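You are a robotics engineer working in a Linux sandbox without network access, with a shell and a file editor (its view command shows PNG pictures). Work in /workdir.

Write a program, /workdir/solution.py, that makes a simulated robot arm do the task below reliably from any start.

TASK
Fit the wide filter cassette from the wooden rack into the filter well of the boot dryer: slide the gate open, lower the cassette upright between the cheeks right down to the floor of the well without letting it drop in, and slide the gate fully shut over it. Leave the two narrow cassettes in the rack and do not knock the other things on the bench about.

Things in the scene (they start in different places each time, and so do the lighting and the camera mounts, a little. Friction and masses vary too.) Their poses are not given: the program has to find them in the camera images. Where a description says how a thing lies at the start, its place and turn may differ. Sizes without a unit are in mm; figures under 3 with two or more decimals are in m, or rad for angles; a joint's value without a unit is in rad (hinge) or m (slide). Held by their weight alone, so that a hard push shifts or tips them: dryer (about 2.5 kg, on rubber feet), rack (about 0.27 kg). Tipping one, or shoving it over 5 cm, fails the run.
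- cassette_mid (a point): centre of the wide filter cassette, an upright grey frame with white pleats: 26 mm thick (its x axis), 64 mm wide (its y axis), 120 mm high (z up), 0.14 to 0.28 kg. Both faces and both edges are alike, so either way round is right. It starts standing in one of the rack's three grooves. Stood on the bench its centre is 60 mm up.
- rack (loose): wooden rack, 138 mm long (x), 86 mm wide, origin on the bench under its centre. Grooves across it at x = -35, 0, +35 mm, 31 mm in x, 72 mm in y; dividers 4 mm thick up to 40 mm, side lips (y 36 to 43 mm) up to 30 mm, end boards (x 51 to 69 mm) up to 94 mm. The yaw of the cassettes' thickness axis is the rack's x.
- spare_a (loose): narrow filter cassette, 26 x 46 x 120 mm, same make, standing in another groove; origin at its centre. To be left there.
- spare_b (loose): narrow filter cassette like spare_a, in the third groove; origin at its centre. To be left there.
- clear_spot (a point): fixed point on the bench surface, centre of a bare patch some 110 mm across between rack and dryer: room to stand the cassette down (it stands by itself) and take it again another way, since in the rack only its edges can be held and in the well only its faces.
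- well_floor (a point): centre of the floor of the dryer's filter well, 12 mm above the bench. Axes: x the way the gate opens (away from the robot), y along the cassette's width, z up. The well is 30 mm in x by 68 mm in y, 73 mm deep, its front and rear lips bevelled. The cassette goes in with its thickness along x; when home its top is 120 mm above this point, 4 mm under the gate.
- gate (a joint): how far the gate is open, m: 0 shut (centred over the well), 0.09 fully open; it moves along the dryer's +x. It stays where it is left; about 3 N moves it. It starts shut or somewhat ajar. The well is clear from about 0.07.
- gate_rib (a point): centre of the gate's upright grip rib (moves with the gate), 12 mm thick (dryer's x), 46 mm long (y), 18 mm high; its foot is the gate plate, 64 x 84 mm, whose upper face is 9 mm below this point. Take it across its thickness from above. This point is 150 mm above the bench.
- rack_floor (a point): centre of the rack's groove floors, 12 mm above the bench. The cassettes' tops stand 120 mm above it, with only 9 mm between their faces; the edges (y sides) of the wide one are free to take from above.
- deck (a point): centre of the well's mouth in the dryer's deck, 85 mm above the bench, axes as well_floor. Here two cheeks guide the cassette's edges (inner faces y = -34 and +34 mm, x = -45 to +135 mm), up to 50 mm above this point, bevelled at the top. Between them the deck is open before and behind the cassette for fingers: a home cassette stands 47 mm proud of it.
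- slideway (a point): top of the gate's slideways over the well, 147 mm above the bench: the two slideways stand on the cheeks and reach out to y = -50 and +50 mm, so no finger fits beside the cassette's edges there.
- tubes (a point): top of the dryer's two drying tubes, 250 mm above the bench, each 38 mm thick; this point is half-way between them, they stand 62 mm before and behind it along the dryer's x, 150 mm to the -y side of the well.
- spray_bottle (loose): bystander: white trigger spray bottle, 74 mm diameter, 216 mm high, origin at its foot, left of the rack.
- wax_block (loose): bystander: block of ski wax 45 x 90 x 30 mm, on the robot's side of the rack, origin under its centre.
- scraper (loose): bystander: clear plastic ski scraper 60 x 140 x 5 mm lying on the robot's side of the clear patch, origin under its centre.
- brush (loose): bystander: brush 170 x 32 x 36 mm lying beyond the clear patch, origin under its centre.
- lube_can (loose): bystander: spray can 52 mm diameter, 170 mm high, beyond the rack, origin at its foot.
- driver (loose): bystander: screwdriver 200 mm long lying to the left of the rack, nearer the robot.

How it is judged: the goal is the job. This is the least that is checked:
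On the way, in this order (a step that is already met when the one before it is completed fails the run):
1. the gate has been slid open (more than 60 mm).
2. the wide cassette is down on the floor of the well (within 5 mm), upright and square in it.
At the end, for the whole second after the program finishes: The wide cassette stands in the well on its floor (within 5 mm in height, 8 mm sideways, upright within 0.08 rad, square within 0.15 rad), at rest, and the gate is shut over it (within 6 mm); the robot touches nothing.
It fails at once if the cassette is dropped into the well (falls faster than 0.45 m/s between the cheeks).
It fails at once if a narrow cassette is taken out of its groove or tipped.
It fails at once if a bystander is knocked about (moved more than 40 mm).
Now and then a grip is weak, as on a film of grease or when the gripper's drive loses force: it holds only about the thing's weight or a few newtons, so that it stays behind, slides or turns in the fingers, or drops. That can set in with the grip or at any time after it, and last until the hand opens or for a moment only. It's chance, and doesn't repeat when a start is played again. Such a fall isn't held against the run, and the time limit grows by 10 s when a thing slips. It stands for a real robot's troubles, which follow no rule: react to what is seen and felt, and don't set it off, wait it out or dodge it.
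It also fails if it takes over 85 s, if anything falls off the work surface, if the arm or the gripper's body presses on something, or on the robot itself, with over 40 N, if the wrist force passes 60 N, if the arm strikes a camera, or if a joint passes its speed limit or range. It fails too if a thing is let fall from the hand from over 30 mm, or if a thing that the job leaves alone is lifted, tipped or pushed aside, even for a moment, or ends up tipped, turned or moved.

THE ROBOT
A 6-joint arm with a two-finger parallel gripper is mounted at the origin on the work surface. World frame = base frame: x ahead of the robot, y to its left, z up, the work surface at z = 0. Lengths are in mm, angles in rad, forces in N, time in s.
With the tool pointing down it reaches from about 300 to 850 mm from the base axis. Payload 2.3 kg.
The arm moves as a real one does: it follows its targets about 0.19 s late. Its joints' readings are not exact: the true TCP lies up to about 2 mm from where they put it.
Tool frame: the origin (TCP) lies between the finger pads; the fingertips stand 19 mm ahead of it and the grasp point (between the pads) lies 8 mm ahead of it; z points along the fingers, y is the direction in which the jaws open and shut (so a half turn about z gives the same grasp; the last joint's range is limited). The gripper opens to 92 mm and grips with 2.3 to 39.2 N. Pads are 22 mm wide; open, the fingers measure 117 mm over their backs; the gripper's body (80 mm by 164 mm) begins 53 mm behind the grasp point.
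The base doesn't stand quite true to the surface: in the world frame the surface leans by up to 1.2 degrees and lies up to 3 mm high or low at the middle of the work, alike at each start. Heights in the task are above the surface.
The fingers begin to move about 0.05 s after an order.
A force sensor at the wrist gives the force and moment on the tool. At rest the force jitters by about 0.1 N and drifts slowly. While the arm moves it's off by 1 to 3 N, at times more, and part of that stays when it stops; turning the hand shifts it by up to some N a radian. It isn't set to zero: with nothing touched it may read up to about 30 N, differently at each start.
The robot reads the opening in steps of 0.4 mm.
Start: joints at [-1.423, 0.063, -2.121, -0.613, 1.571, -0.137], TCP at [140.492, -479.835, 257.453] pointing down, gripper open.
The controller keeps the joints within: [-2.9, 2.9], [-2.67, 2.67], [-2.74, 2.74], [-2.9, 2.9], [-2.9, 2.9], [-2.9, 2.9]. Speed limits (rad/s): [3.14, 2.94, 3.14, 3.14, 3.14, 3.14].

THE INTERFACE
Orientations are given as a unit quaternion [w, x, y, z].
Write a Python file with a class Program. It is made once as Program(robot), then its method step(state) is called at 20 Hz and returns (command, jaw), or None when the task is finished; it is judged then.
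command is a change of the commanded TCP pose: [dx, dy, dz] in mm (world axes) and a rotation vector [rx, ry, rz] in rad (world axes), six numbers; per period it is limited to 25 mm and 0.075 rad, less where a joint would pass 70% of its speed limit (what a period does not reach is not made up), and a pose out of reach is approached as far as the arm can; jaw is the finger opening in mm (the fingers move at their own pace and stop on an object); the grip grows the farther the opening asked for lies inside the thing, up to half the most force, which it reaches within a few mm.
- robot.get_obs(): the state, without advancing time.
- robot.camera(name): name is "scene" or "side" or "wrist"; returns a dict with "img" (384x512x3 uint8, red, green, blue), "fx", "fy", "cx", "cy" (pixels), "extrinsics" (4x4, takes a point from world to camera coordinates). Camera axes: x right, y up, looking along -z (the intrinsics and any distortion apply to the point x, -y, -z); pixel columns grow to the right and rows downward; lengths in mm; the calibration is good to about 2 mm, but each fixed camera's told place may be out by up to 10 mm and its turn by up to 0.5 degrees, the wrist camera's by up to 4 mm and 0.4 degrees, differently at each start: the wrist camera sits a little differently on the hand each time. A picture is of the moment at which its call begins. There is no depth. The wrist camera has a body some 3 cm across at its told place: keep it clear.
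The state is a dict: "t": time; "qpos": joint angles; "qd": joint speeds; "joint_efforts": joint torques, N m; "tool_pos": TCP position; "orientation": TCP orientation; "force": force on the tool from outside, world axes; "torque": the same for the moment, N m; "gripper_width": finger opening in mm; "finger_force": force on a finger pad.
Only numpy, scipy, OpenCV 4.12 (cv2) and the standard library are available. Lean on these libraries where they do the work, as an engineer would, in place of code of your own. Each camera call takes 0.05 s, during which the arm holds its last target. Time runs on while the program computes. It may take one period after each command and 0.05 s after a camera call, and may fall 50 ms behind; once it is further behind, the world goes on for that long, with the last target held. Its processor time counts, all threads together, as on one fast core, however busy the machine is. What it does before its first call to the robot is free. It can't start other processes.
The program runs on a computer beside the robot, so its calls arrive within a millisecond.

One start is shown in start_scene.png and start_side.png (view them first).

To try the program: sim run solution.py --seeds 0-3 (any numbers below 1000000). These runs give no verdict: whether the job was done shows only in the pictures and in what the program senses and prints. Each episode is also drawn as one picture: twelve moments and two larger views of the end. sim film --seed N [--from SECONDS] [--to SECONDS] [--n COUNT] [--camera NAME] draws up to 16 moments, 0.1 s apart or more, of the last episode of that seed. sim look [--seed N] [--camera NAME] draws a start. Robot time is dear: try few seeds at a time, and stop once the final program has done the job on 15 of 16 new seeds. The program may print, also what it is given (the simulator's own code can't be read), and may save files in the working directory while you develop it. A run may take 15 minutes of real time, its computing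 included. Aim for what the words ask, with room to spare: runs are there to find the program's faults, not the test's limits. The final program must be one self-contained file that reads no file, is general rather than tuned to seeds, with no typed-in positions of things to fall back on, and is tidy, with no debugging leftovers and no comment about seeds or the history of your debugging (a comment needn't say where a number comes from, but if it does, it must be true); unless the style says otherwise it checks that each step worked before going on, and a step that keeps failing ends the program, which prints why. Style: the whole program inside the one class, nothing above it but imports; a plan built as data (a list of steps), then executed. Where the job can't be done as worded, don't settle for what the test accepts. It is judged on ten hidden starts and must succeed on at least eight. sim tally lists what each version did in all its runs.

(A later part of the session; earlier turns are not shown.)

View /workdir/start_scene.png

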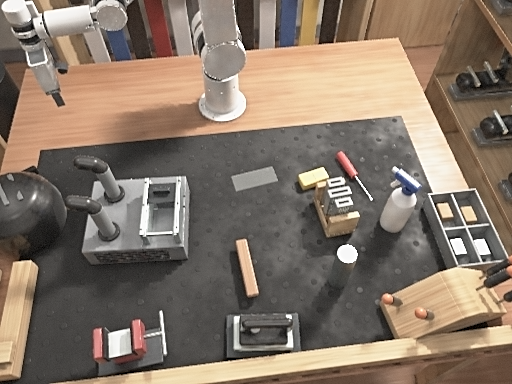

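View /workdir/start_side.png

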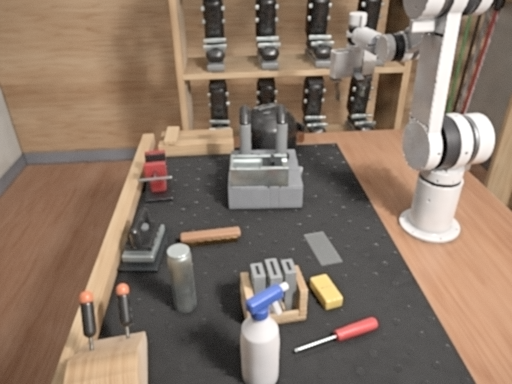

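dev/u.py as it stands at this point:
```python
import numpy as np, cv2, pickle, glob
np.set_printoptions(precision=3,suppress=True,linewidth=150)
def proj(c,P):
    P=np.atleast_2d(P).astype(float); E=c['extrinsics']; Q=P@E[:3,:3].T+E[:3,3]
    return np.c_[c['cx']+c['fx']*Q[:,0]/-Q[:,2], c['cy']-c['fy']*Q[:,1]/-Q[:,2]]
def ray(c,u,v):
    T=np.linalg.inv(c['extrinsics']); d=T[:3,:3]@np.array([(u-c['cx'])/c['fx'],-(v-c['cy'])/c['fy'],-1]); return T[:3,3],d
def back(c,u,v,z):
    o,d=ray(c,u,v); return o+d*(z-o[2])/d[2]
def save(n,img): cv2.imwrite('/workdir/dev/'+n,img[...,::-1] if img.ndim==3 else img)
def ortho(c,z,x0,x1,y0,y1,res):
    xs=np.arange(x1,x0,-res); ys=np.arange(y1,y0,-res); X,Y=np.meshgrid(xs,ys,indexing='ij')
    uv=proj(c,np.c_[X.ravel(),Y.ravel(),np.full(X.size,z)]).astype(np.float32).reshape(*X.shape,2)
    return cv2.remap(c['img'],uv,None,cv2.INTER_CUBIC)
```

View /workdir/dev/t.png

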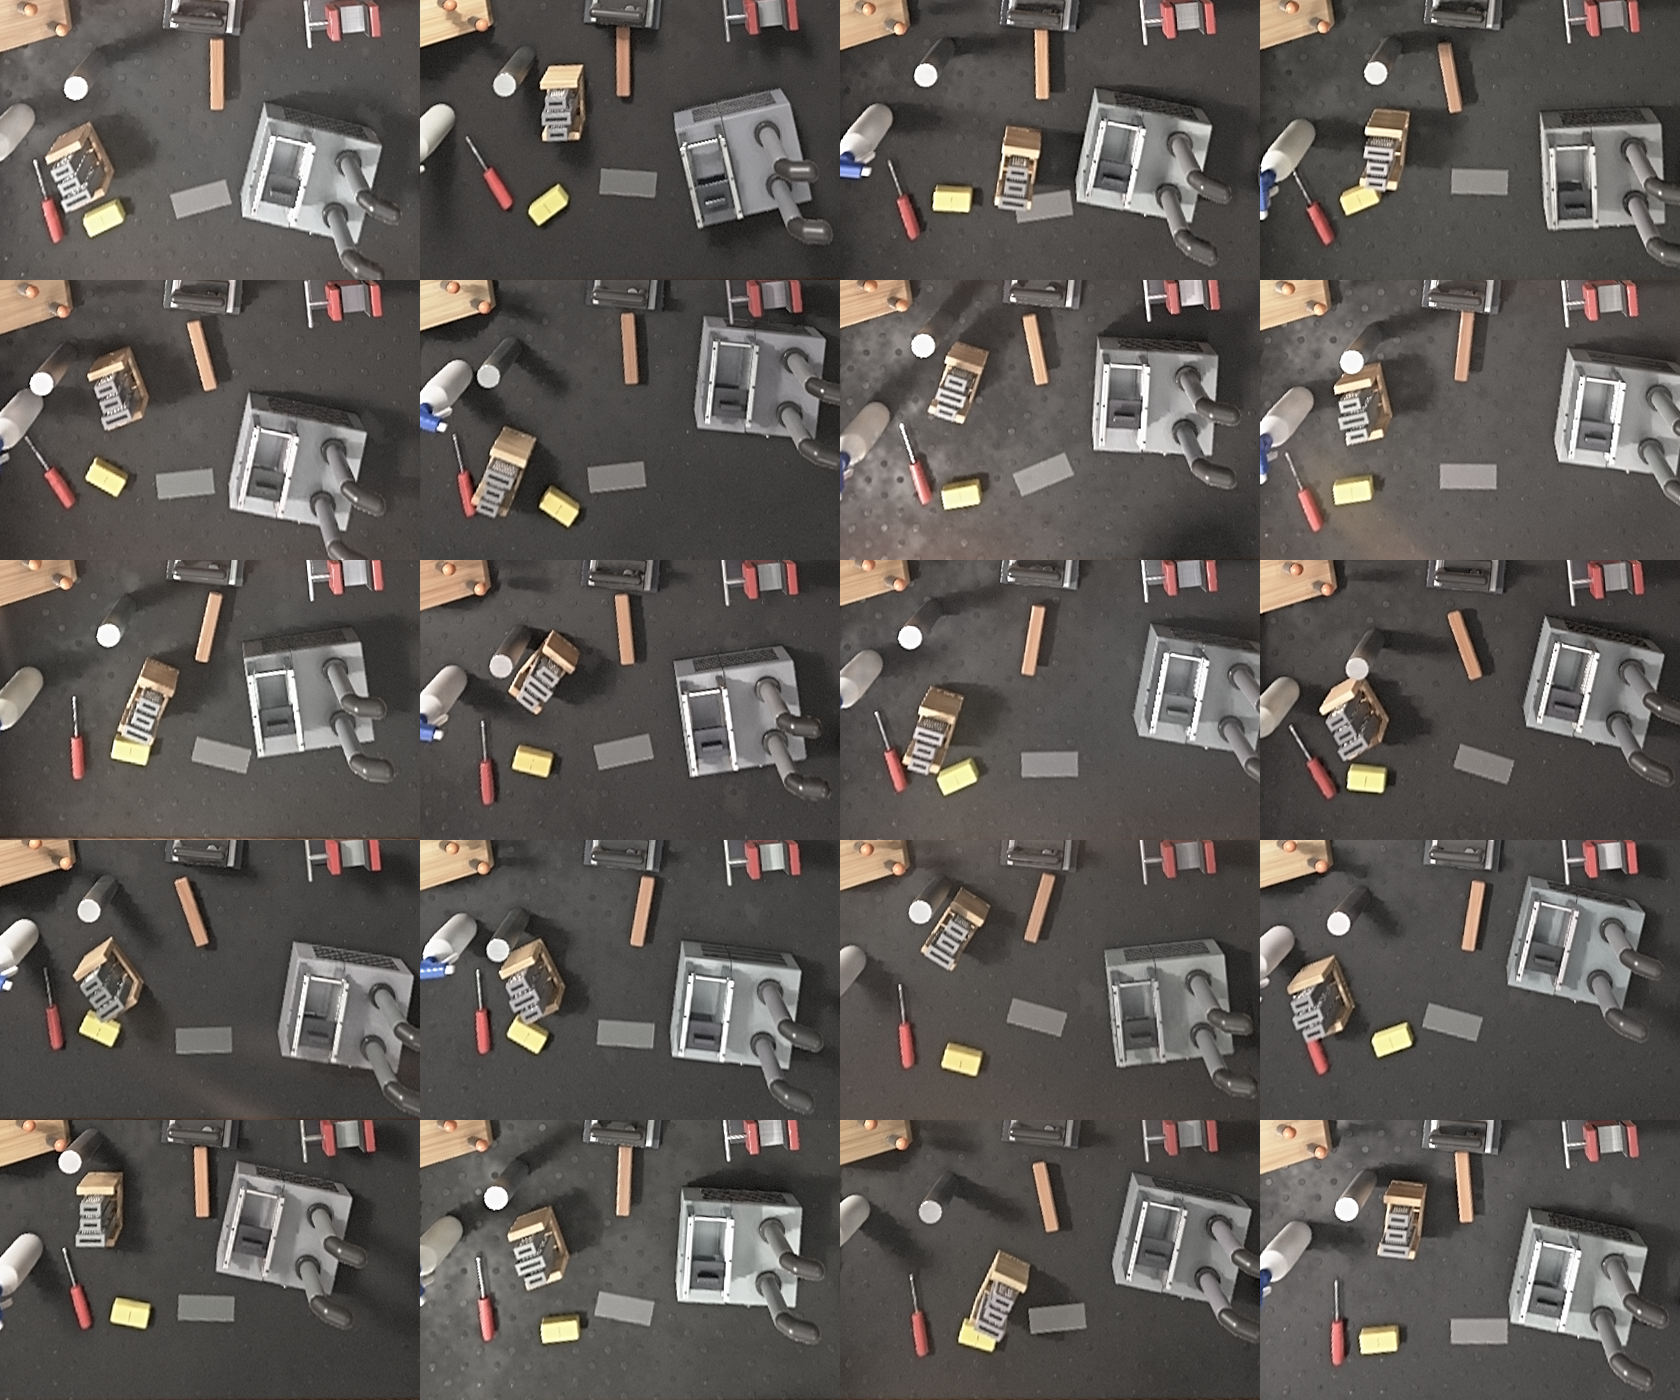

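```bash
cd /workdir/dev; cat > a2.py <<'E'
from u import *
f,sh,l=pickle.load(open('d/survey.pkl','rb'))
for st,p in l[165:245:2]: print(round(st['t'],2),p,st['tool_pos']-p,st['force'])
print([(round(st['t'],2),round(st['gripper_width'],1)) for st,p in l if 14.9<st['t']<16.2])
def orth(c,T,z,x0,x1,y0,y1,res):
    xs=np.arange(x0,x1,res); ys=np.arange(y0,y1,res); X,Y=np.meshgrid(xs,ys)
    P=np.c_[X.ravel(),Y.ravel(),np.full(X.size,z)]@T[:3,:3].T+T[:3,3]
    return cv2.remap(c['img'],proj(c,P).astype(np.float32).reshape(*X.shape,2),None,cv2.INTER_CUBIC)
def fr(x,y,a):
    T=np.eye(4);T[:2,:2]=[[np.cos(a),-np.sin(a)],[np.sin(a),np.cos(a)]];T[:2,3]=x,y;return T
a=np.arctan2(-30.7,146.5); T=fr(525.5-45*np.cos(a),-131.7-45*np.sin(a),a)
ims=[orth(sh[k][1],T,z,-100,180,-100,100,.5) for k,z in ((2,147),(3,141),(2,85),(3,85))]
ims+=[orth(sh[k][1],fr(484,97,-.1),132,-140,140,-100,100,.5) for k in (6,7)]
for im in ims:
    for x in range(0,560,40): im[:6,x]=(255,0,0)
    for x in range(0,400,40): im[x,:6]=(255,0,0)
save('t.png',np.vstack([np.hstack(ims[i:i+2]) for i in (0,2,4)]))
E
python3 a2.py
```

View /workdir/dev/t.png

```text
8.55 [ 500. -110.  200.] [ 0.61  -0.423  1.293] [ -1.111  -3.878 -18.199]
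8.7 [ 499.899 -108.952  200.506] [ 0.419 -1.51   0.516] [ -1.247  -4.088 -18.022]
8.8 [ 499.141 -101.105  204.297] [ 1.086 -9.301 -3.244] [ -1.28   -4.36  -18.025]
8.9 [497.758 -86.79  211.212] [  1.964 -20.414  -8.913] [ -1.142  -4.229 -17.968]
9.0 [495.888 -67.444 220.558] [  2.631 -29.911 -14.149] [ -2.693  -4.415 -18.143]
9.1 [493.672 -44.504 231.641] [  3.589 -37.184 -17.32 ] [ -1.777  -5.034 -18.259]
9.2 [491.247 -19.408 243.764] [  4.187 -42.327 -19.491] [  0.151  -3.603 -19.903]
9.3 [488.753   6.408 256.236] [  3.815 -45.06  -21.562] [ -0.353  -4.637 -18.207]
9.4 [486.328  31.504 268.359] [  3.987 -45.478 -21.538] [ -1.065  -3.389 -16.968]
9.5 [484.112  54.444 279.442] [  4.031 -43.317 -20.002] [ -1.485  -5.409 -19.021]
9.6 [482.242  73.79  288.788] [  3.623 -38.501 -17.383] [ -0.6    -5.903 -18.798]
9.7 [480.859  88.105 295.703] [  2.874 -31.048 -13.586] [  0.184  -5.223 -17.497]
9.8 [480.101  95.952 299.494] [  1.842 -20.95   -8.549] [ -1.032  -4.662 -18.245]
9.9 [480.  97. 300.] [ 0.739 -9.417 -2.886] [ -1.406  -4.034 -17.695]
10.0 [480.  97. 300.] [ 0.286 -3.355 -0.298] [ -1.72   -3.587 -17.24 ]
10.1 [480.  97. 300.] [-0.142 -1.65  -0.068] [ -1.198  -4.09  -18.233]
10.2 [480.  97. 300.] [-0.3   -1.294 -0.058] [ -1.425  -4.244 -18.096]
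10.3 [480.  97. 300.] [-0.156 -1.099  0.248] [ -1.137  -4.22  -18.307]
10.4 [480.  97. 300.] [-0.025 -0.891  0.471] [ -1.438  -4.076 -18.166]
10.55 [480.   97.  297.2] [ 0.004 -0.643  3.23 ] [ -1.267  -3.991 -18.233]
10.65 [480.   97.  278.4] [ 0.451 -0.509 21.724] [ -1.088  -3.914 -18.245]
10.75 [480.  97. 250.] [ 2.64  -0.304 44.371] [ -0.753  -3.401 -16.904]
10.85 [480.   97.  221.6] [ 2.966 -0.253 52.931] [ -1.655  -4.637 -16.749]
10.95 [480.   97.  202.8] [ 1.904 -0.317 43.351] [ -0.988  -4.57  -17.437]
11.05 [480.  97. 200.] [-0.06  -0.435 19.121] [ -1.611  -3.32  -17.04 ]
11.15 [480.  97. 200.] [-1.798 -0.537  2.82 ] [ -1.813  -3.536 -18.973]
11.25 [480.  97. 200.] [-0.851 -0.479 -0.122] [ -1.798  -4.063 -18.392]
11.35 [480.  97. 200.] [ 0.863 -0.378  2.065] [ -1.701  -4.199 -18.194]
11.45 [480.  97. 200.] [ 1.013 -0.369  2.536] [ -1.381  -4.025 -17.874]
11.55 [480.  97. 200.] [ 0.552 -0.395  2.098] [ -1.361  -4.025 -17.944]
11.7 [480.  97. 200.] [ 0.353 -0.408  1.628] [ -1.361  -3.907 -18.052]
11.8 [480.  97. 200.] [ 0.256 -0.413  1.155] [ -1.496  -3.97  -17.761]
11.9 [480.  97. 200.] [ 0.154 -0.421  0.815] [ -1.443  -4.077 -17.609]
12.0 [480.  97. 200.] [ 0.108 -0.42   0.683] [ -1.363  -4.213 -17.49 ]
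12.1 [480.  97. 200.] [ 0.115 -0.42   0.685] [ -1.327  -3.672 -18.31 ]
12.2 [480.  97. 200.] [ 0.124 -0.421  0.695] [ -0.672  -4.608 -17.725]
12.3 [480.  97. 200.] [ 0.126 -0.421  0.7  ] [ -0.954  -4.235 -17.747]
12.4 [480.  97. 200.] [ 0.128 -0.42   0.706] [ -1.279  -3.175 -17.425]
12.5 [480.  97. 200.] [ 0.133 -0.452  0.713] [ -0.72   -5.093 -18.036]
12.6 [480.  97. 200.] [ 0.14  -0.475  0.721] [ -1.526  -4.435 -18.248]
[(14.95, 91.8), (15.0, 91.8), (15.1, 91.8), (15.15, 89.1), (15.2, 83.6), (15.25, 77.8), (15.3, 71.2), (15.35, 64.6), (15.4, 58.4), (15.45, 51.7), (15.5, 45.1), (15.55, 42.0), (15.6, 40.5), (15.65, 40.1), (15.7, 40.1), (15.75, 40.1), (15.8, 40.1), (15.85, 40.1), (15.9, 40.1), (15.95, 40.1), (16.0, 40.1), (16.05, 40.1), (16.1, 40.1), (16.15, 40.1)]
```

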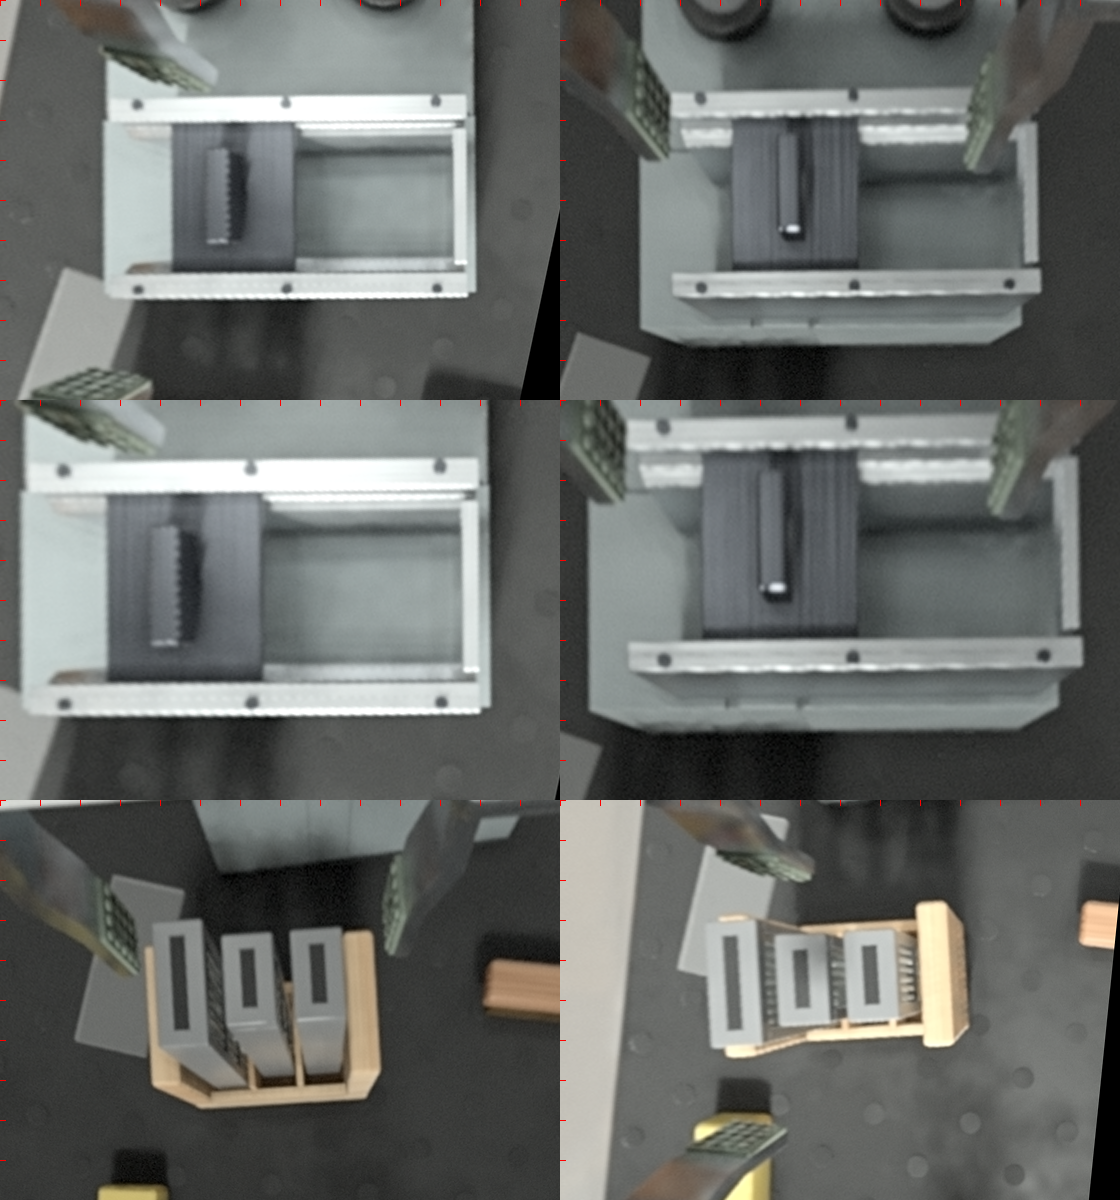

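```bash
cd /workdir && cat > solution.py <<'E'
import cv2
import numpy as np
from scipy.ndimage import gaussian_filter1d
from scipy.optimize import least_squares
from scipy.spatial.transform import Rotation


class Program:
    """Moves the wide filter cassette from the rack into the boot dryer and shuts the gate.

    Lengths are in mm. Poses are 4x4 matrices. The frame of a thing has its origin on the bench
    and its z axis normal to the bench, so z in any such frame is a height above the bench.
    """

    PERIOD = 0.05
    TIP = 19.0                      # fingertips ahead of the TCP
    ACROSS = np.pi / 2              # hand yaw at which the jaws close along a thing's x axis
    THICK, WIDE, TALL = 26.0, 64.0, 120.0
    SLOT_WIDE, SLOT_NARROW = 48.0, 30.0     # length of the dark slot in a cassette's top
    FLOOR = 12.0                    # floor of the well and of the rack's grooves
    PLATE = 141.0                   # upper face of the gate
    SCREWS = np.array([[x, y, 147.5] for y in (-46, 46) for x in (-30, 45, 120)])
    DRYER_BOX = (-72, 142, -240, 67)
    RACK_BOX = (-69, 69, -43, 43)
    EDGE_DEPTH = 21.0               # fingertips below the top: the hand's body clears the can
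    FACE_DEPTH = 28.0               # fingertips below the top: the hand's body clears the rib
    GATE_OPEN = 87.0
    TRIES = 4

    def __init__(self, robot):
        cv2.setNumThreads(1)
        # (name, action, where the cassette must be for the step to apply, step to go back to)
        find = "find the cassette"
        self.plan = [
            ("find the dryer and the rack", self.find_things, None, None),
            ("measure the dryer", self.measure_dryer, None, None),
            ("open the gate", lambda: self.slide_gate(self.GATE_OPEN, 8), None, None),
            (find, self.find_cassette, None, None),
            ("take it from the rack by its edges", self.take_from_rack, "rack", find),
            ("stand it on the bench", self.stand_on_bench, "held by edges", find),
            ("take it by its faces", self.take_by_faces, "bench", find),
            ("lower it into the well", self.lower_into_well, "held by faces", find),
            ("shut the gate", lambda: self.slide_gate(0.0, 3), None, None),
        ]
        self.robot = robot
        self.state = robot.get_obs()
        self.aim = self.tool()
        self.jaw = 92.0
        self.bench = np.eye(4)
        self.mount = np.eye(4)      # correction of the wrist camera's told pose
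        self.sightings = []
        self.where = "rack"
        self.script = self.execute()

    def step(self, state):
        self.state = state
        command = next(self.script, None)
        return None if command is None else (command, self.jaw)

    def execute(self):
        """Runs the plan. An action returns None if it worked and otherwise says what is wrong."""
        names = [entry[0] for entry in self.plan]
        failures = dict.fromkeys(names, 0)
        index = 0
        while index < len(self.plan):
            name, action, needs, back = self.plan[index]
            index += 1
            if needs not in (None, self.where):
                continue
            trouble = yield from action()
            print(f"{self.state['t']:5.1f} s  {name}: {trouble or 'done'}")
            if trouble:
                failures[name] += 1
                if failures[name] >= self.TRIES:
                    print(f"Giving up, cannot {name}: {trouble}")
                    return
                index = names.index(back or name)

    # ---------------------------------------------------------------- steps of the plan

    def find_things(self):
        """Rough poses of the dryer and the rack from the scene camera."""
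        yield from self.wait(self.PERIOD)
        self.scene = self.picture("scene")
        middle = self.pose(540, 0)
        slideways = [(-45, 135, -50, -36, 1), (-45, 135, 36, 50, 1), (127, 135, -36, 36, 0.7),
                     (0, 30, -34, 34, -0.5)]
        self.dryer, dryer_score = self.match(
            self.scene, middle, 147, (330, 520), self.paint(slideways, (-60, 150, -66, 66), 3), 3)
        tops = [(x + a, x + b, -w, w, v) for x in (-35, 0, 35)
                for a, b, w, v in ((-13, 13, 26, 1), (-4, 4, 18, 0))]
        self.rack, rack_score = self.match(
            self.scene, middle, 132, (300, 520), self.paint(tops, (-54, 54, -32, 32), 3), 3,
            on_wood=True)
        if dryer_score < 0.35 or rack_score < 0.2:
            return f"poor match (dryer {dryer_score:.2f}, rack {rack_score:.2f})"

    def measure_dryer(self):
        """Sights the slideways' screws with the hand turned two ways."""
        for x, y, z, yaw in ((-25, 25, 255, -0.7), (45, -40, 205, self.ACROSS)):
            view = self.hand(self.dryer, x, y, z, yaw)
            route = [view] if self.sightings else [self.raised(self.aim, 305), self.raised(view, 305), view]
            yield from self.travel(route)
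            yield from self.settle()
            picture = self.picture("wrist")
            if not self.sight_screws(picture):
                return "the slideways' screws are not where the dryer was seen"
        self.gate = self.see_gate(picture)

    def slide_gate(self, goal, tolerance):
        at = lambda x, z, y=0: self.hand(self.dryer, x, y, z, self.ACROSS)
        self.jaw = 44.0
        yield from self.travel([self.raised(self.aim, 178), at(self.gate, 178)], overlap=0.25)
        if (yield from self.probe(at(self.gate, self.PLATE + 5), 70, 12)):
            trouble = "the fingers met something beside the rib"
        elif not (yield from self.grip(12)):
            trouble = "the rib is not between the fingers"
        else:
            trouble = None
            near = goal + 5 * np.sign(self.gate - goal)
            if not (yield from self.probe(at(near, self.PLATE + 5), 80, 15)):
                yield from self.probe(at(goal, self.PLATE + 5), 15, 10)
            yield from self.wait(0.2)
        yield from self.release(34)
        x = self.local(self.dryer, self.aim)[0]
        yield from self.travel([at(x, 175)], speed=200)
        self.jaw = 92.0
        yield from self.travel([at(x, 200, -15)])
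        yield from self.settle()
        picture = self.picture("wrist")
        self.sight_screws(picture)
        self.gate = self.see_gate(picture)
        if abs(self.gate - goal) > tolerance:
            return trouble or f"the gate stands at {self.gate:.0f} mm"

    def find_cassette(self):
        self.jaw = 92.0
        view = self.hand(self.rack, -65, 0, 195, 0)
        yield from self.travel([self.raised(self.aim, 200), view])
        yield from self.settle()
        tops = self.see_tops(self.picture("wrist"), self.rack, self.FLOOR + self.TALL, 90)
        wide = [top for top, length in tops if abs(length - self.SLOT_WIDE) < 4]
        narrow = [top for top, length in tops if abs(length - self.SLOT_NARROW) < 4]
        if len(wide) != 1 or len(narrow) != 2:
            return f"{len(wide)} wide and {len(narrow)} narrow cassettes seen in the rack"
        self.cassette = wide[0]
        places = np.array([self.local(self.rack, top) for top in wide + narrow])
        self.rack = self.rack @ self.pose(*places[:, :2].mean(0), 0, places[:, 3].mean())
        self.where = "rack"

    def take_from_rack(self):
        top = self.FLOOR + self.TALL
        self.spot, self.low_route = self.choose_spot()
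        trouble = yield from self.take(top, self.EDGE_DEPTH, 0, self.WIDE, 88)
        if not trouble:
            self.where = "held by edges"
        return trouble

    def stand_on_bench(self):
        tip = self.TALL - self.EDGE_DEPTH
        x, y = self.local(self.rack, self.cassette)[:2]
        if self.low_route:
            x -= np.clip(x / 10, -3, 3)
            yield from self.travel([self.hand(self.rack, x, y, tip + 55, 0)], speed=120)
            yield from self.travel([self.hand(self.rack, x, -90, tip + 55, 0),
                                    self.hand(self.spot, 0, 0, tip + 50, 0)], speed=170, overlap=0.25)
        else:
            yield from self.travel([self.raised(self.aim, tip + 190)], speed=150)
            yield from self.travel([self.hand(self.spot, 0, 0, tip + 190, 0)], speed=250)
        trouble = yield from self.set_down(self.EDGE_DEPTH, 0, self.WIDE)
        return trouble

    def take_by_faces(self):
        self.jaw = 60.0
        view = self.hand(self.cassette, 0, -40, self.TALL + 40, self.ACROSS)
        yield from self.travel([self.raised(self.aim, self.TALL + 25), view], overlap=0.25)
        yield from self.settle()
        tops = self.see_tops(self.picture("wrist"), self.cassette, self.TALL, 50)
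        wide = [top for top, length in tops if abs(length - self.SLOT_WIDE) < 4]
        if not wide:
            return "it is not standing where it was put"
        self.cassette = self.spot = wide[0]
        trouble = yield from self.take(self.TALL, self.FACE_DEPTH, self.ACROSS, self.THICK, 48)
        if not trouble:
            self.where = "held by faces"
        return trouble

    def lower_into_well(self):
        tip = self.TALL - self.FACE_DEPTH
        at = lambda bottom: self.hand(self.dryer, 0, 0, bottom + tip, self.ACROSS)
        yield from self.travel([self.raised(self.aim, tip + 175), at(175), at(155)], speed=280, overlap=0.3)
        yield from self.trim()
        print("   in hand", self.slippage())
        for bottom, speed in ((139, 50), (126, 25), (91, 70), (76, 25), (self.FLOOR + 6, 70), (self.FLOOR - 5, 12)):
            if (yield from self.probe(at(bottom), speed, 6, axis=self.bench[:3, 2], rezero=bottom == 139)):
                break
        bottom = self.local(self.dryer, self.tool())[2] - self.TIP - tip
        print("   bottom", bottom, self.slippage())
        if not self.holding(self.THICK):
            return "it fell from the fingers"
        if bottom > self.FLOOR + 25:
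            return "jammed"
        yield from self.release(44)
        self.where = "well"

    # ---------------------------------------------------------------- handling the cassette

    def take(self, top, depth, yaw, width, opening):
        """Grips the standing cassette from above and checks that it follows a short lift."""
        at = lambda z: self.hand(self.cassette, 0, 0, z, yaw)
        self.jaw = opening
        yield from self.travel([at(top + 14)], speed=200)
        yield from self.settle()
        if (yield from self.probe(at(top - depth), 70, 6)):
            yield from self.travel([at(top + 25)])
            return "the fingers met something on the way down"
        yield from self.trim()
        gripped = yield from self.grip(width)
        self.held = np.linalg.inv(self.tool()) @ self.cassette @ self.pose(z=top)
        self.held_slot = self.see_held_slot()
        if gripped:
            yield from self.travel([at(top - depth + 8)], speed=60)
            yield from self.wait(0.2)
            print("   test lift", self.slippage())
            if self.holding(width) and self.slippage() < 1.5:
                return None
            yield from self.probe(at(top - depth), 20, 5)
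        yield from self.release(opening)
        yield from self.travel([at(top + 25)], speed=150)
        return "it did not come up with the fingers" if gripped else "it is not between the fingers"

    def set_down(self, depth, yaw, width):
        """Lowers the held cassette onto the free spot until the bench bears it, and lets go."""
        at = lambda bottom: self.hand(self.spot, 0, 0, bottom + self.TALL - depth, yaw)
        slid = self.slippage()
        print("   in hand", slid)
        yield from self.travel([at(9 if slid < 1.5 else depth + 6)], speed=150)
        yield from self.wait(0.2)
        if not self.holding(width):
            return "it fell from the fingers"
        landed = yield from self.probe(at(-8), 15, 4, axis=self.bench[:3, 2])
        print("   landed", landed, self.local(self.spot, self.tool())[2] - self.TIP - self.TALL + depth, self.slippage())
        yield from self.release(width + 20)
        self.cassette, self.where = self.spot, "bench"

    def grip(self, width):
        self.jaw = max(width - 14, 0)
        yield from self.wait_for_fingers()
        return self.holding(width)

    def release(self, opening):
        self.jaw = opening
        yield from self.wait_for_fingers()

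    def wait_for_fingers(self):
        yield from self.wait(0.15)
        for _ in range(30):
            before = self.state["gripper_width"]
            yield from self.wait(0.1)
            if abs(self.state["gripper_width"] - before) < 0.5:
                break

    def holding(self, width):
        return abs(self.state["gripper_width"] - width) < 4

    def see_held_slot(self):
        return self.fit_slot(self.picture("wrist"), self.tool() @ self.held, 0, self.SLOT_WIDE)

    def slippage(self):
        """How far the ends of the held cassette's slot seem to have moved since the grip."""
        now = self.see_held_slot()
        if now is None or self.held_slot is None:
            return np.inf
        dx, dy, _, stretch = np.abs(now - self.held_slot)
        return np.hypot(dx, dy + stretch / 2)

    # ---------------------------------------------------------------- geometry

    @staticmethod
    def pose(x=0.0, y=0.0, z=0.0, yaw=0.0, roll=0.0, pitch=0.0):
        matrix = np.eye(4)
        matrix[:3, :3] = Rotation.from_euler("ZYX", [yaw, pitch, roll]).as_matrix()
        matrix[:3, 3] = x, y, z
        return matrix

    @staticmethod
    def local(frame, pose):
        """x, y, z and yaw of a pose in a frame."""
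        m = np.linalg.inv(frame) @ pose
        return np.r_[m[:3, 3], np.arctan2(m[1, 0], m[0, 0])]

    def tool(self):
        matrix = np.eye(4)
        matrix[:3, :3] = Rotation.from_quat(self.state["orientation"], scalar_first=True).as_matrix()
        matrix[:3, 3] = self.state["tool_pos"]
        return matrix

    def hand(self, frame, x, y, z, yaw):
        """Tool pose that points down at the bench with the fingertips at x, y, z of a frame."""
        return frame @ self.pose(x, y, z + self.TIP, yaw, roll=np.pi)

    def raised(self, pose, z):
        """The tool pose moved along the bench's normal until the fingertips are at height z."""
        moved = pose.copy()
        moved[:3, 3] += self.bench[:3, 2] * (z + self.TIP - self.local(self.bench, pose)[2])
        return moved

    def on_bench(self, frame):
        x, y, _, yaw = self.local(self.bench, frame)
        return self.bench @ self.pose(x, y, 0, yaw)

    @staticmethod
    def box_distance(frame, box, points):
        """Distance of world points from a rectangle (x0, x1, y0, y1) of a frame."""
        p = ((points - frame[:3, 3]) @ frame[:3, :3])[..., :2]
        return np.linalg.norm(p - np.clip(p, box[::2], box[1::2]), axis=-1)

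    def choose_spot(self):
        """A bare patch of bench, and whether a low carry from the rack's side can reach it."""
        cell, half = 4, 280
        between = (self.rack[:3, 3] + (self.dryer @ [35, 40, 0, 1])[:3]) / 2
        centre = self.on_bench(self.pose(*between))
        view = self.rectify(self.scene, centre, 0, (-half, half, -half, half), cell, colour=True)
        smooth = cv2.GaussianBlur(view, (0, 0), 1.5)
        edges = (np.square(np.gradient(smooth, axis=(0, 1))).sum(0)).max(-1)
        edges = np.minimum(edges, 60).astype(np.float32)
        ticks = np.arange(-half, half + 1, cell)
        grid = np.stack([*np.meshgrid(ticks, ticks), np.zeros(edges.shape)], -1)
        points = grid @ centre[:3, :3].T + centre[:3, 3]

        def clutter(radius):
            disc = cv2.getStructuringElement(cv2.MORPH_ELLIPSE, (2 * radius // cell | 1,) * 2)
            return cv2.filter2D(edges, -1, disc / disc.sum())

        exit_point = (self.rack @ [self.local(self.rack, self.cassette)[0], -90, 0, 1])[:3]
        low = (points - self.rack[:3, 3]) @ self.rack[:3, 1] < -90
        for share in (0, 0.25, 0.5, 0.75):
            way = exit_point + share * (points - exit_point)
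            low &= self.box_distance(self.dryer, self.DRYER_BOX, way) > 60
        room = np.minimum(self.box_distance(self.dryer, self.DRYER_BOX, points),
                          self.box_distance(self.rack, self.RACK_BOX, points))
        reach = np.linalg.norm(points[..., :2], axis=-1)
        cost = clutter(56) + np.linalg.norm(grid, axis=-1) / 60 + np.maximum(100 - room, 0) / 20
        cost += np.where(low, 0, 3 + clutter(120))
        cost[(room < 62) | (reach < 400) | (reach > 700) | (np.abs(grid).max(-1) > half - 56)] = np.inf
        best = np.unravel_index(np.argmin(cost), cost.shape)
        return centre @ self.pose(*grid[best], self.local(centre, self.dryer)[3]), low[best]

    # ---------------------------------------------------------------- motion

    def command(self, pose):
        turn = Rotation.from_matrix(pose[:3, :3] @ self.aim[:3, :3].T).as_rotvec()
        change = np.r_[pose[:3, 3] - self.aim[:3, 3], turn]
        self.aim = pose
        return change

    def wait(self, seconds):
        for _ in range(round(seconds / self.PERIOD)):
            yield np.zeros(6)

    def settle(self):
        """Waits for the arm to catch up with its target."""
        yield from self.wait(0.25)
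        for _ in range(15):
            if np.abs(self.state["qd"]).max() < 0.02:
                break
            yield from self.wait(self.PERIOD)

    def trim(self):
        """Removes what is left between the target and the pose the arm has come to rest at."""
        goal = self.aim
        yield from self.settle()
        yield from self.wait(0.15)
        self.aim = self.tool()
        yield from self.travel([goal])
        yield from self.wait(0.15)

    def travel(self, poses, speed=380.0, overlap=0.45):
        """Moves smoothly through the poses; each leg begins a little before the last one ends."""
        start, legs, end, last = self.aim, [], 0.0, 0.0
        for a, b in zip([start] + poses, poses):
            shift = b[:3, 3] - a[:3, 3]
            turn = Rotation.from_matrix(b[:3, :3] @ a[:3, :3].T).as_rotvec()
            length, angle = np.linalg.norm(shift), np.linalg.norm(turn)
            duration = max(np.pi / 2 * max(length / speed, angle / 1.35), np.sqrt(length / 250),
                           np.sqrt(angle / 1.5), self.PERIOD)
            begin = end - overlap * min(last, duration)
            legs.append((begin, duration, shift, turn))
            end, last = begin + duration, duration
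        for tick in range(1, int(np.ceil(end / self.PERIOD)) + 1):
            pose = start.copy()
            for begin, duration, shift, turn in legs:
                share = (1 - np.cos(np.pi * np.clip((tick * self.PERIOD - begin) / duration, 0, 1))) / 2
                pose[:3, 3] += share * shift
                pose[:3, :3] = Rotation.from_rotvec(share * turn).as_matrix() @ pose[:3, :3]
            yield self.command(pose)

    def probe(self, goal, speed, limit, axis=None, rezero=True):
        """Moves straight to the goal's place; stops and returns True if a force opposes that."""
        start = self.aim
        shift = goal[:3, 3] - start[:3, 3]
        length = np.linalg.norm(shift)
        axis = -shift / max(length, 1e-6) if axis is None else axis
        if rezero:
            self.unloaded = self.state["force"].copy()
        count = int(np.ceil(length / speed / self.PERIOD))
        for tick in range(1, count + 1):
            pose = start.copy()
            pose[:3, 3] += shift * tick / count
            yield self.command(pose)
            if (self.state["force"] - self.unloaded) @ axis > limit:
                pose = pose.copy()
                pose[:3, 3] += axis * ((self.state["tool_pos"] - pose[:3, 3]) @ axis)
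                yield self.command(pose)
                yield from self.wait(0.2)
                return True
        return False

    # ---------------------------------------------------------------- vision

    def picture(self, name):
        self.state = self.robot.get_obs()
        shot = self.robot.camera(name)
        flip = np.diag([1.0, -1.0, -1.0, 1.0])
        return {"img": shot["img"], "wrist": name == "wrist", "told": flip @ shot["extrinsics"],
                "K": np.array([[shot["fx"], 0, shot["cx"]], [0, shot["fy"], shot["cy"]], [0, 0, 1]])}

    def projection(self, picture, mount=None):
        mount = self.mount if mount is None else mount
        return picture["K"] @ (mount @ picture["told"] if picture["wrist"] else picture["told"])[:3]

    def plane_map(self, picture, frame, z, box, cell):
        """Homography from the cells of a level rectangle of a frame to a picture's pixels."""
        cells = np.array([[cell, 0, box[0]], [0, cell, box[2]], [0, 0, z], [0, 0, 1]])
        return self.projection(picture) @ frame @ cells

    def rectify(self, picture, frame, z, box, cell, colour=False):
        """The picture as a plan of the level z of a frame: columns along x, rows along y."""
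        size = (round((box[1] - box[0]) / cell) + 1, round((box[3] - box[2]) / cell) + 1)
        image = picture["img"] if colour else cv2.cvtColor(picture["img"], cv2.COLOR_RGB2GRAY)
        return cv2.warpPerspective(image, self.plane_map(picture, frame, z, box, cell), size,
                                   flags=cv2.INTER_LINEAR | cv2.WARP_INVERSE_MAP,
                                   borderMode=cv2.BORDER_REPLICATE).astype(np.float32)

    @staticmethod
    def paint(patches, box, cell):
        """Template of rectangles (x0, x1, y0, y1, shade), with the box it covers."""
        x, y = np.meshgrid(np.arange(box[0], box[1] + cell / 2, cell), np.arange(box[2], box[3] + cell / 2, cell))
        image = np.zeros(x.shape)
        for x0, x1, y0, y1, shade in patches:
            cover = (np.clip(np.minimum(x - x0, x1 - x) / cell + 0.5, 0, 1)
                     * np.clip(np.minimum(y - y0, y1 - y) / cell + 0.5, 0, 1))
            image += cover * (shade - image)
        return cv2.GaussianBlur(image.astype(np.float32), (0, 0), 0.7), box

    def match(self, picture, centre, z, reach, template, cell, on_wood=False):
        """Pose and score of the best fit of a template within reach (x, y) of a centre."""
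        image, box = template
        best, best_score = centre, -1.0
        for yaw in np.arange(-0.96, 0.97, 0.08):
            frame = centre @ self.pose(yaw=yaw)
            half = np.abs(self.pose(yaw=yaw)[:2, :2]) @ reach
            area = (-half[0], half[0], -half[1], half[1])
            view = self.rectify(picture, frame, z, area, cell, colour=on_wood)
            grey = cv2.cvtColor(view, cv2.COLOR_RGB2GRAY) if on_wood else view
            score = cv2.matchTemplate(grey, image, cv2.TM_CCOEFF_NORMED)
            if on_wood:
                red, green, blue = cv2.split(view)
                wood = ((red > 1.2 * blue + 10) & (red > 1.04 * green) & (red < 1.6 * green)).astype(np.float32)
                offset = image.shape[0] // 2, image.shape[1] // 2
                around = cv2.blur(wood, (200 // cell, 110 // cell))[offset[0]:, offset[1]:]
                inside = cv2.blur(wood, (90 // cell, 40 // cell))[offset[0]:, offset[1]:]
                weight = np.minimum(around / 0.08, 1) * (1 - inside)
                score *= weight[:score.shape[0], :score.shape[1]]
            _, peak, _, (column, row) = cv2.minMaxLoc(score)
            if peak > best_score:
                best = frame @ self.pose(area[0] + column * cell - box[0], area[2] + row * cell - box[2])
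                best_score = peak
        return best, best_score

    @staticmethod
    def summit(profile, index):
        """Place of a profile's peak near an index, to a fraction of a sample."""
        index = int(np.clip(index, 1, len(profile) - 2))
        a, b, c = profile[index - 1:index + 2]
        return index + np.clip((a - c) / 2 / min(a - 2 * b + c, -1e-9), -1, 1)

    def sight_screws(self, picture):
        """Finds the slideways' screws in a wrist picture and refits the dryer to all sightings."""
        cell, box = 0.5, (-70, 160, -86, 86)
        view = self.rectify(picture, self.dryer, self.SCREWS[0, 2], box, cell)
        radius = np.hypot(*np.meshgrid(*[np.arange(-8, 9) * cell] * 2))
        dot = np.clip((radius - 2.7) / 1.6 + 0.5, 0, 1).astype(np.float32)
        score = np.pad(cv2.matchTemplate(view, dot, cv2.TM_CCOEFF_NORMED), 8)
        tolerant = cv2.dilate(np.maximum(score, 0) ** 2, np.ones((5, 5)))
        span, turns = (10, [0.0]) if self.sightings else (28, np.arange(-0.12, 0.121, 0.015))
        n, best = round(span / cell), (-1.0, None)
        for turn in turns:
            places = (self.SCREWS - [45, 0, 0]) @ self.pose(yaw=turn)[:2, :3].T + [45, 0]
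            cells = np.round((places - box[::2]) / cell).astype(int)
            votes = sum(tolerant[r - n:r + n + 1, c - n:c + n + 1] for c, r in cells)
            _, peak, _, shift = cv2.minMaxLoc(cv2.blur(votes, (3, 3)))
            if peak > best[0]:
                best = peak, cells + shift - n
        seen, found = [], []
        for screw, (c, r) in enumerate(best[1]):
            _, peak, _, (dc, dr) = cv2.minMaxLoc(score[r - 5:r + 6, c - 5:c + 6])
            c, r = c + dc - 5, r + dr - 5
            if peak > 0.65:
                seen.append(screw)
                found.append([self.summit(score[r], c), self.summit(score[:, c], r)])
        if len(seen) < (3 if len(self.sightings) > 1 else 4):
            return False
        to_pixels = self.plane_map(picture, self.dryer, self.SCREWS[0, 2], box, cell)
        self.sightings.append((picture, seen, cv2.perspectiveTransform(np.array([found]), to_pixels)[0]))
        self.fit_dryer()
        return True

    def fit_dryer(self):
        """Fits the dryer's pose, the bench's lean and the wrist camera's seat to the sightings."""
        screws = np.c_[self.SCREWS, np.ones(6)]
        spread = np.array([2.5, 2.5, 2.5, 0.004, 0.004, 0.004])

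        def misfit(p):
            dryer, mount = self.pose(*p[:6]), self.pose(*p[6:])
            errors = [p[2:3] / 4, p[4:6] / 0.012, p[6:] / spread]
            for picture, seen, pixels in self.sightings:
                q = screws[seen] @ (self.projection(picture, mount) @ dryer).T
                errors.append((q[:, :2] / q[:, 2:] - pixels).ravel() / 0.3)
            return np.concatenate(errors)

        guess = np.r_[self.local(np.eye(4), self.dryer), np.zeros(8)]
        fit = least_squares(misfit, guess, x_scale=np.r_[spread, spread], loss="soft_l1", f_scale=2)
        self.dryer, self.mount = self.pose(*fit.x[:6]), self.pose(*fit.x[6:])
        self.bench = self.dryer @ self.pose(yaw=-fit.x[3])
        self.rack = self.on_bench(self.rack)

    def see_gate(self, picture):
        """How far the gate is open, from the two edges of its dark plate."""
        cell, box = 0.5, (-42, 132, 0, 32)
        view = np.log(self.rectify(picture, self.dryer, self.PLATE, box, cell) + 10)
        rise = np.median(gaussian_filter1d(view, 2, axis=1, order=1), axis=0)
        length = round(64 / cell)
        score = np.sqrt(np.maximum(-rise[:-length], 0)) + np.sqrt(np.maximum(rise[length:], 0))
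        return box[0] + 32 + cell * self.summit(score, np.argmax(score))

    def see_tops(self, picture, frame, z, reach):
        """Frames and slot lengths of the cassettes whose tops are at height z near a frame."""
        view = cv2.GaussianBlur(self.rectify(picture, frame, z, (-reach, reach, -reach, reach), 1), (0, 0), 0.7)
        filled = cv2.morphologyEx(view, cv2.MORPH_CLOSE, cv2.getStructuringElement(cv2.MORPH_ELLIPSE, (15, 15)))
        dark = (view < 0.78 * filled).astype(np.uint8)
        tops = []
        for outline in cv2.findContours(dark, cv2.RETR_LIST, cv2.CHAIN_APPROX_SIMPLE)[0]:
            (x, y), (a, b), degrees = cv2.minAreaRect(outline)
            if not (4 < min(a, b) < 12 and 22 < max(a, b) < 58):
                continue
            yaw = (np.radians(degrees + (90 if a > b else 0)) + np.pi / 2) % np.pi - np.pi / 2
            guess = frame @ self.pose(x - reach, y - reach, 0, yaw)
            slot = self.fit_slot(picture, guess, z, max(a, b) + 1)
            if slot is not None:
                tops.append((guess @ self.pose(slot[0], slot[1], 0, slot[2]), slot[3]))
        return tops

    def fit_slot(self, picture, frame, z, length):
        """x, y, yaw and length of the slot near a frame's origin, or None if none is there."""
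        cell, slot = 0.25, np.array([0.0, 0.0, 0.0, length])

        def dark_span(profile, size):
            rise = gaussian_filter1d(profile, 2, order=1)
            middle = (len(profile) - 1) / 2
            offset = (np.arange(len(profile)) - middle) * cell
            a, b = (self.summit(sign * rise, np.argmax(sign * rise * (np.abs(offset - sign * size / 2) < 3.5)))
                    for sign in (-1, 1))
            return ((a + b) / 2 - middle) * cell, (b - a) * cell

        for _ in range(3):
            half = round(slot[3] / 2) + 5
            box = (-9, 9, -half, half)
            view = self.rectify(picture, frame @ self.pose(slot[0], slot[1], 0, slot[2]), z, box, cell)
            inner = np.array_split(view[round(8 / cell):-round(8 / cell)], 2)
            near, far = (dark_span(part.mean(0), 8)[0] for part in inner)
            y, slot[3] = dark_span(view[:, round(6.5 / cell):-round(6.5 / cell)].mean(1), slot[3])
            slot[:2] += self.pose(yaw=slot[2])[:2, :2] @ [(near + far) / 2, y]
            slot[2] += (near - far) / (half - 8)
            if slot[3] < 20:
                return None
        ideal = self.paint([(-4, 4, -slot[3] / 2, slot[3] / 2, -1)], box, cell)[0]
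        return slot if np.corrcoef(view.ravel(), ideal.ravel())[0, 1] > 0.7 else None
E
cat > dev/off.py <<'E'
import sys; sys.path.insert(0,'/workdir')
from u import *
import time, solution
class R:
    def __init__(s,d): s.d=d
    def get_obs(s): return dict(t=0,tool_pos=np.zeros(3),orientation=np.array([0,1,0,0.]))
    def camera(s,n): return s.d[n]
def drain(g):
    try:
        while 1: next(g)
    except StopIteration as e: return e.value
def box(P,im,pic,fr,b,z,col):
    q=np.array([[b[0],b[2],z,1],[b[1],b[2],z,1],[b[1],b[3],z,1],[b[0],b[3],z,1]])@(P.projection(pic)@fr).T
    cv2.polylines(im,[np.round(q[:,:2]/q[:,2:]).astype(np.int32)],True,col,1)
if __name__=='__main__':
    ims=[]
    for i in range(20):
        d=pickle.load(open('d/s%d.pkl'%i,'rb')); P=solution.Program(R(d)); m=P.match; sc=[]
        def mm(*a,**k): r=m(*a,**k); sc.append(round(r[1],2)); return r
        P.match=mm
        t=time.process_time(); r=drain(P.find_things()); t=time.process_time()-t
        P.cassette=P.rack; spot,low=P.choose_spot()
        print(i,r,sc,round(t,2),P.local(np.eye(4),P.dryer),P.local(np.eye(4),P.rack),P.local(np.eye(4),spot),low,round(d['wrist']['fx'],1))
        im=d['scene']['img'].copy()
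        box(P,im,P.scene,P.dryer,(-45,135,-50,50),147,(255,0,0)); box(P,im,P.scene,P.dryer,P.DRYER_BOX,85,(255,0,255)); box(P,im,P.scene,P.rack,(-48,48,-32,32),132,(0,255,0)); box(P,im,P.scene,spot,(-13,13,-32,32),0,(0,255,255))
        ims.append(im[110:330,40:440])
    save('t.png',np.vstack([np.hstack(ims[i:i+4]) for i in range(0,20,4)]))
E
cd dev; python3 off.py
```

View /workdir/dev/t.png

```text
0 None [0.65, 0.65] 0.36 [ 443.355 -129.27     0.      -0.24 ] [465.423 333.508   0.      0.4  ] [480.142  89.386   0.     -0.24 ] True 300.9
1 None [0.63, 0.56] 0.35 [ 445.522 -169.864    0.       0.24 ] [618. 184.   0.  -0.] [524.005  30.655   0.      0.24 ] True 300.9
2 None [0.68, 0.65] 0.33 [ 481.45  -114.062    0.      -0.16 ] [463.826  99.25    0.     -0.16 ] [581.1   233.551   0.     -0.16 ] False 300.9
3 None [0.64, 0.6] 0.33 [ 428.867 -209.259    0.       0.08 ] [508.758 230.924   0.     -0.08 ] [496.658 -23.833   0.      0.08 ] True 300.9
4 None [0.65, 0.59] 0.34 [420.21  -98.102   0.     -0.16 ] [603.147 242.556   0.      0.24 ] [488.141  65.184   0.     -0.16 ] True 300.9
5 None [0.72, 0.54] 0.32 [ 609.746 -199.922    0.      -0.08 ] [406.924 327.515   0.     -0.32 ] [527.378  82.334   0.     -0.08 ] True 300.9
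6 None [0.64, 0.7] 0.33 [ 563.464 -139.029    0.      -0.08 ] [620.519 247.251   0.     -0.32 ] [543.034 112.649   0.     -0.08 ] True 300.9
7 None [0.68, 0.7] 0.34 [ 532.456 -249.923    0.      -0.16 ] [566.937 276.934   0.      0.24 ] [526.159  26.462   0.     -0.16 ] True 300.9
8 None [0.74, 0.6] 0.36 [ 511.895 -131.085    0.       0.16 ] [527.688 167.399   0.     -0.32 ] [525.881  32.689   0.      0.16 ] True 300.9
9 None [0.75, 0.7] 0.32 [ 464.892 -159.942    0.       0.16 ] [597.305 226.733   0.     -0.72 ] [497.189  15.928   0.      0.16 ] True 300.9
10 None [0.76, 0.69] 0.3 [ 540.863 -254.319    0.      -0.16 ] [456.199 299.498   0.     -0.4  ] [506.994  27.546   0.     -0.16 ] True 300.9
11 None [0.74, 0.53] 0.33 [ 560.752 -179.619    0.      -0.24 ] [489.157 300.736   0.      0.48 ] [530.707  91.825   0.     -0.24 ] True 300.9
12 None [0.79, 0.43] 0.34 [ 447.429 -211.891    0.      -0.16 ] [531.877 261.889   0.      0.72 ] [506.116  41.955   0.     -0.16 ] True 300.9
13 None [0.69, 0.52] 0.34 [ 451.86 -142.12    0.     -0.08] [527.508 253.057   0.      0.48 ] [508.727  70.006   0.     -0.08 ] True 300.9
14 None [0.69, 0.73] 0.32 [ 438.431 -178.396    0.       0.08 ] [651.346 244.231   0.     -0.56 ] [528.735  42.252   0.      0.08 ] True 300.9
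15 None [0.68, 0.57] 0.25 [ 607.13  -141.552    0.      -0.24 ] [484.135 373.991   0.      0.4  ] [567.385 131.486   0.     -0.24 ] True 300.9
16 None [0.64, 0.65] 0.33 [598.732 -62.283   0.     -0.24 ] [651.185 282.477   0.      0.08 ] [646.711 129.364   0.     -0.24 ] True 300.9
17 None [0.67, 0.71] 0.22 [ 535.592 -148.832    0.      -0.08 ] [556.53  241.486   0.      0.32 ] [537.103  20.865   0.     -0.08 ] True 300.9
18 None [0.72, 0.56] 0.27 [ 568.129 -199.955    0.      -0.24 ] [464.178 137.878   0.     -0.32 ] [509.906 -23.772   0.     -0.24 ] True 300.9
19 None [0.69, 0.74] 0.27 [ 479.154 -147.118    0.      -0.16 ] [627.11  188.374   0.     -0.16 ] [513.595  21.584   0.     -0.16 ] True 300.9
```

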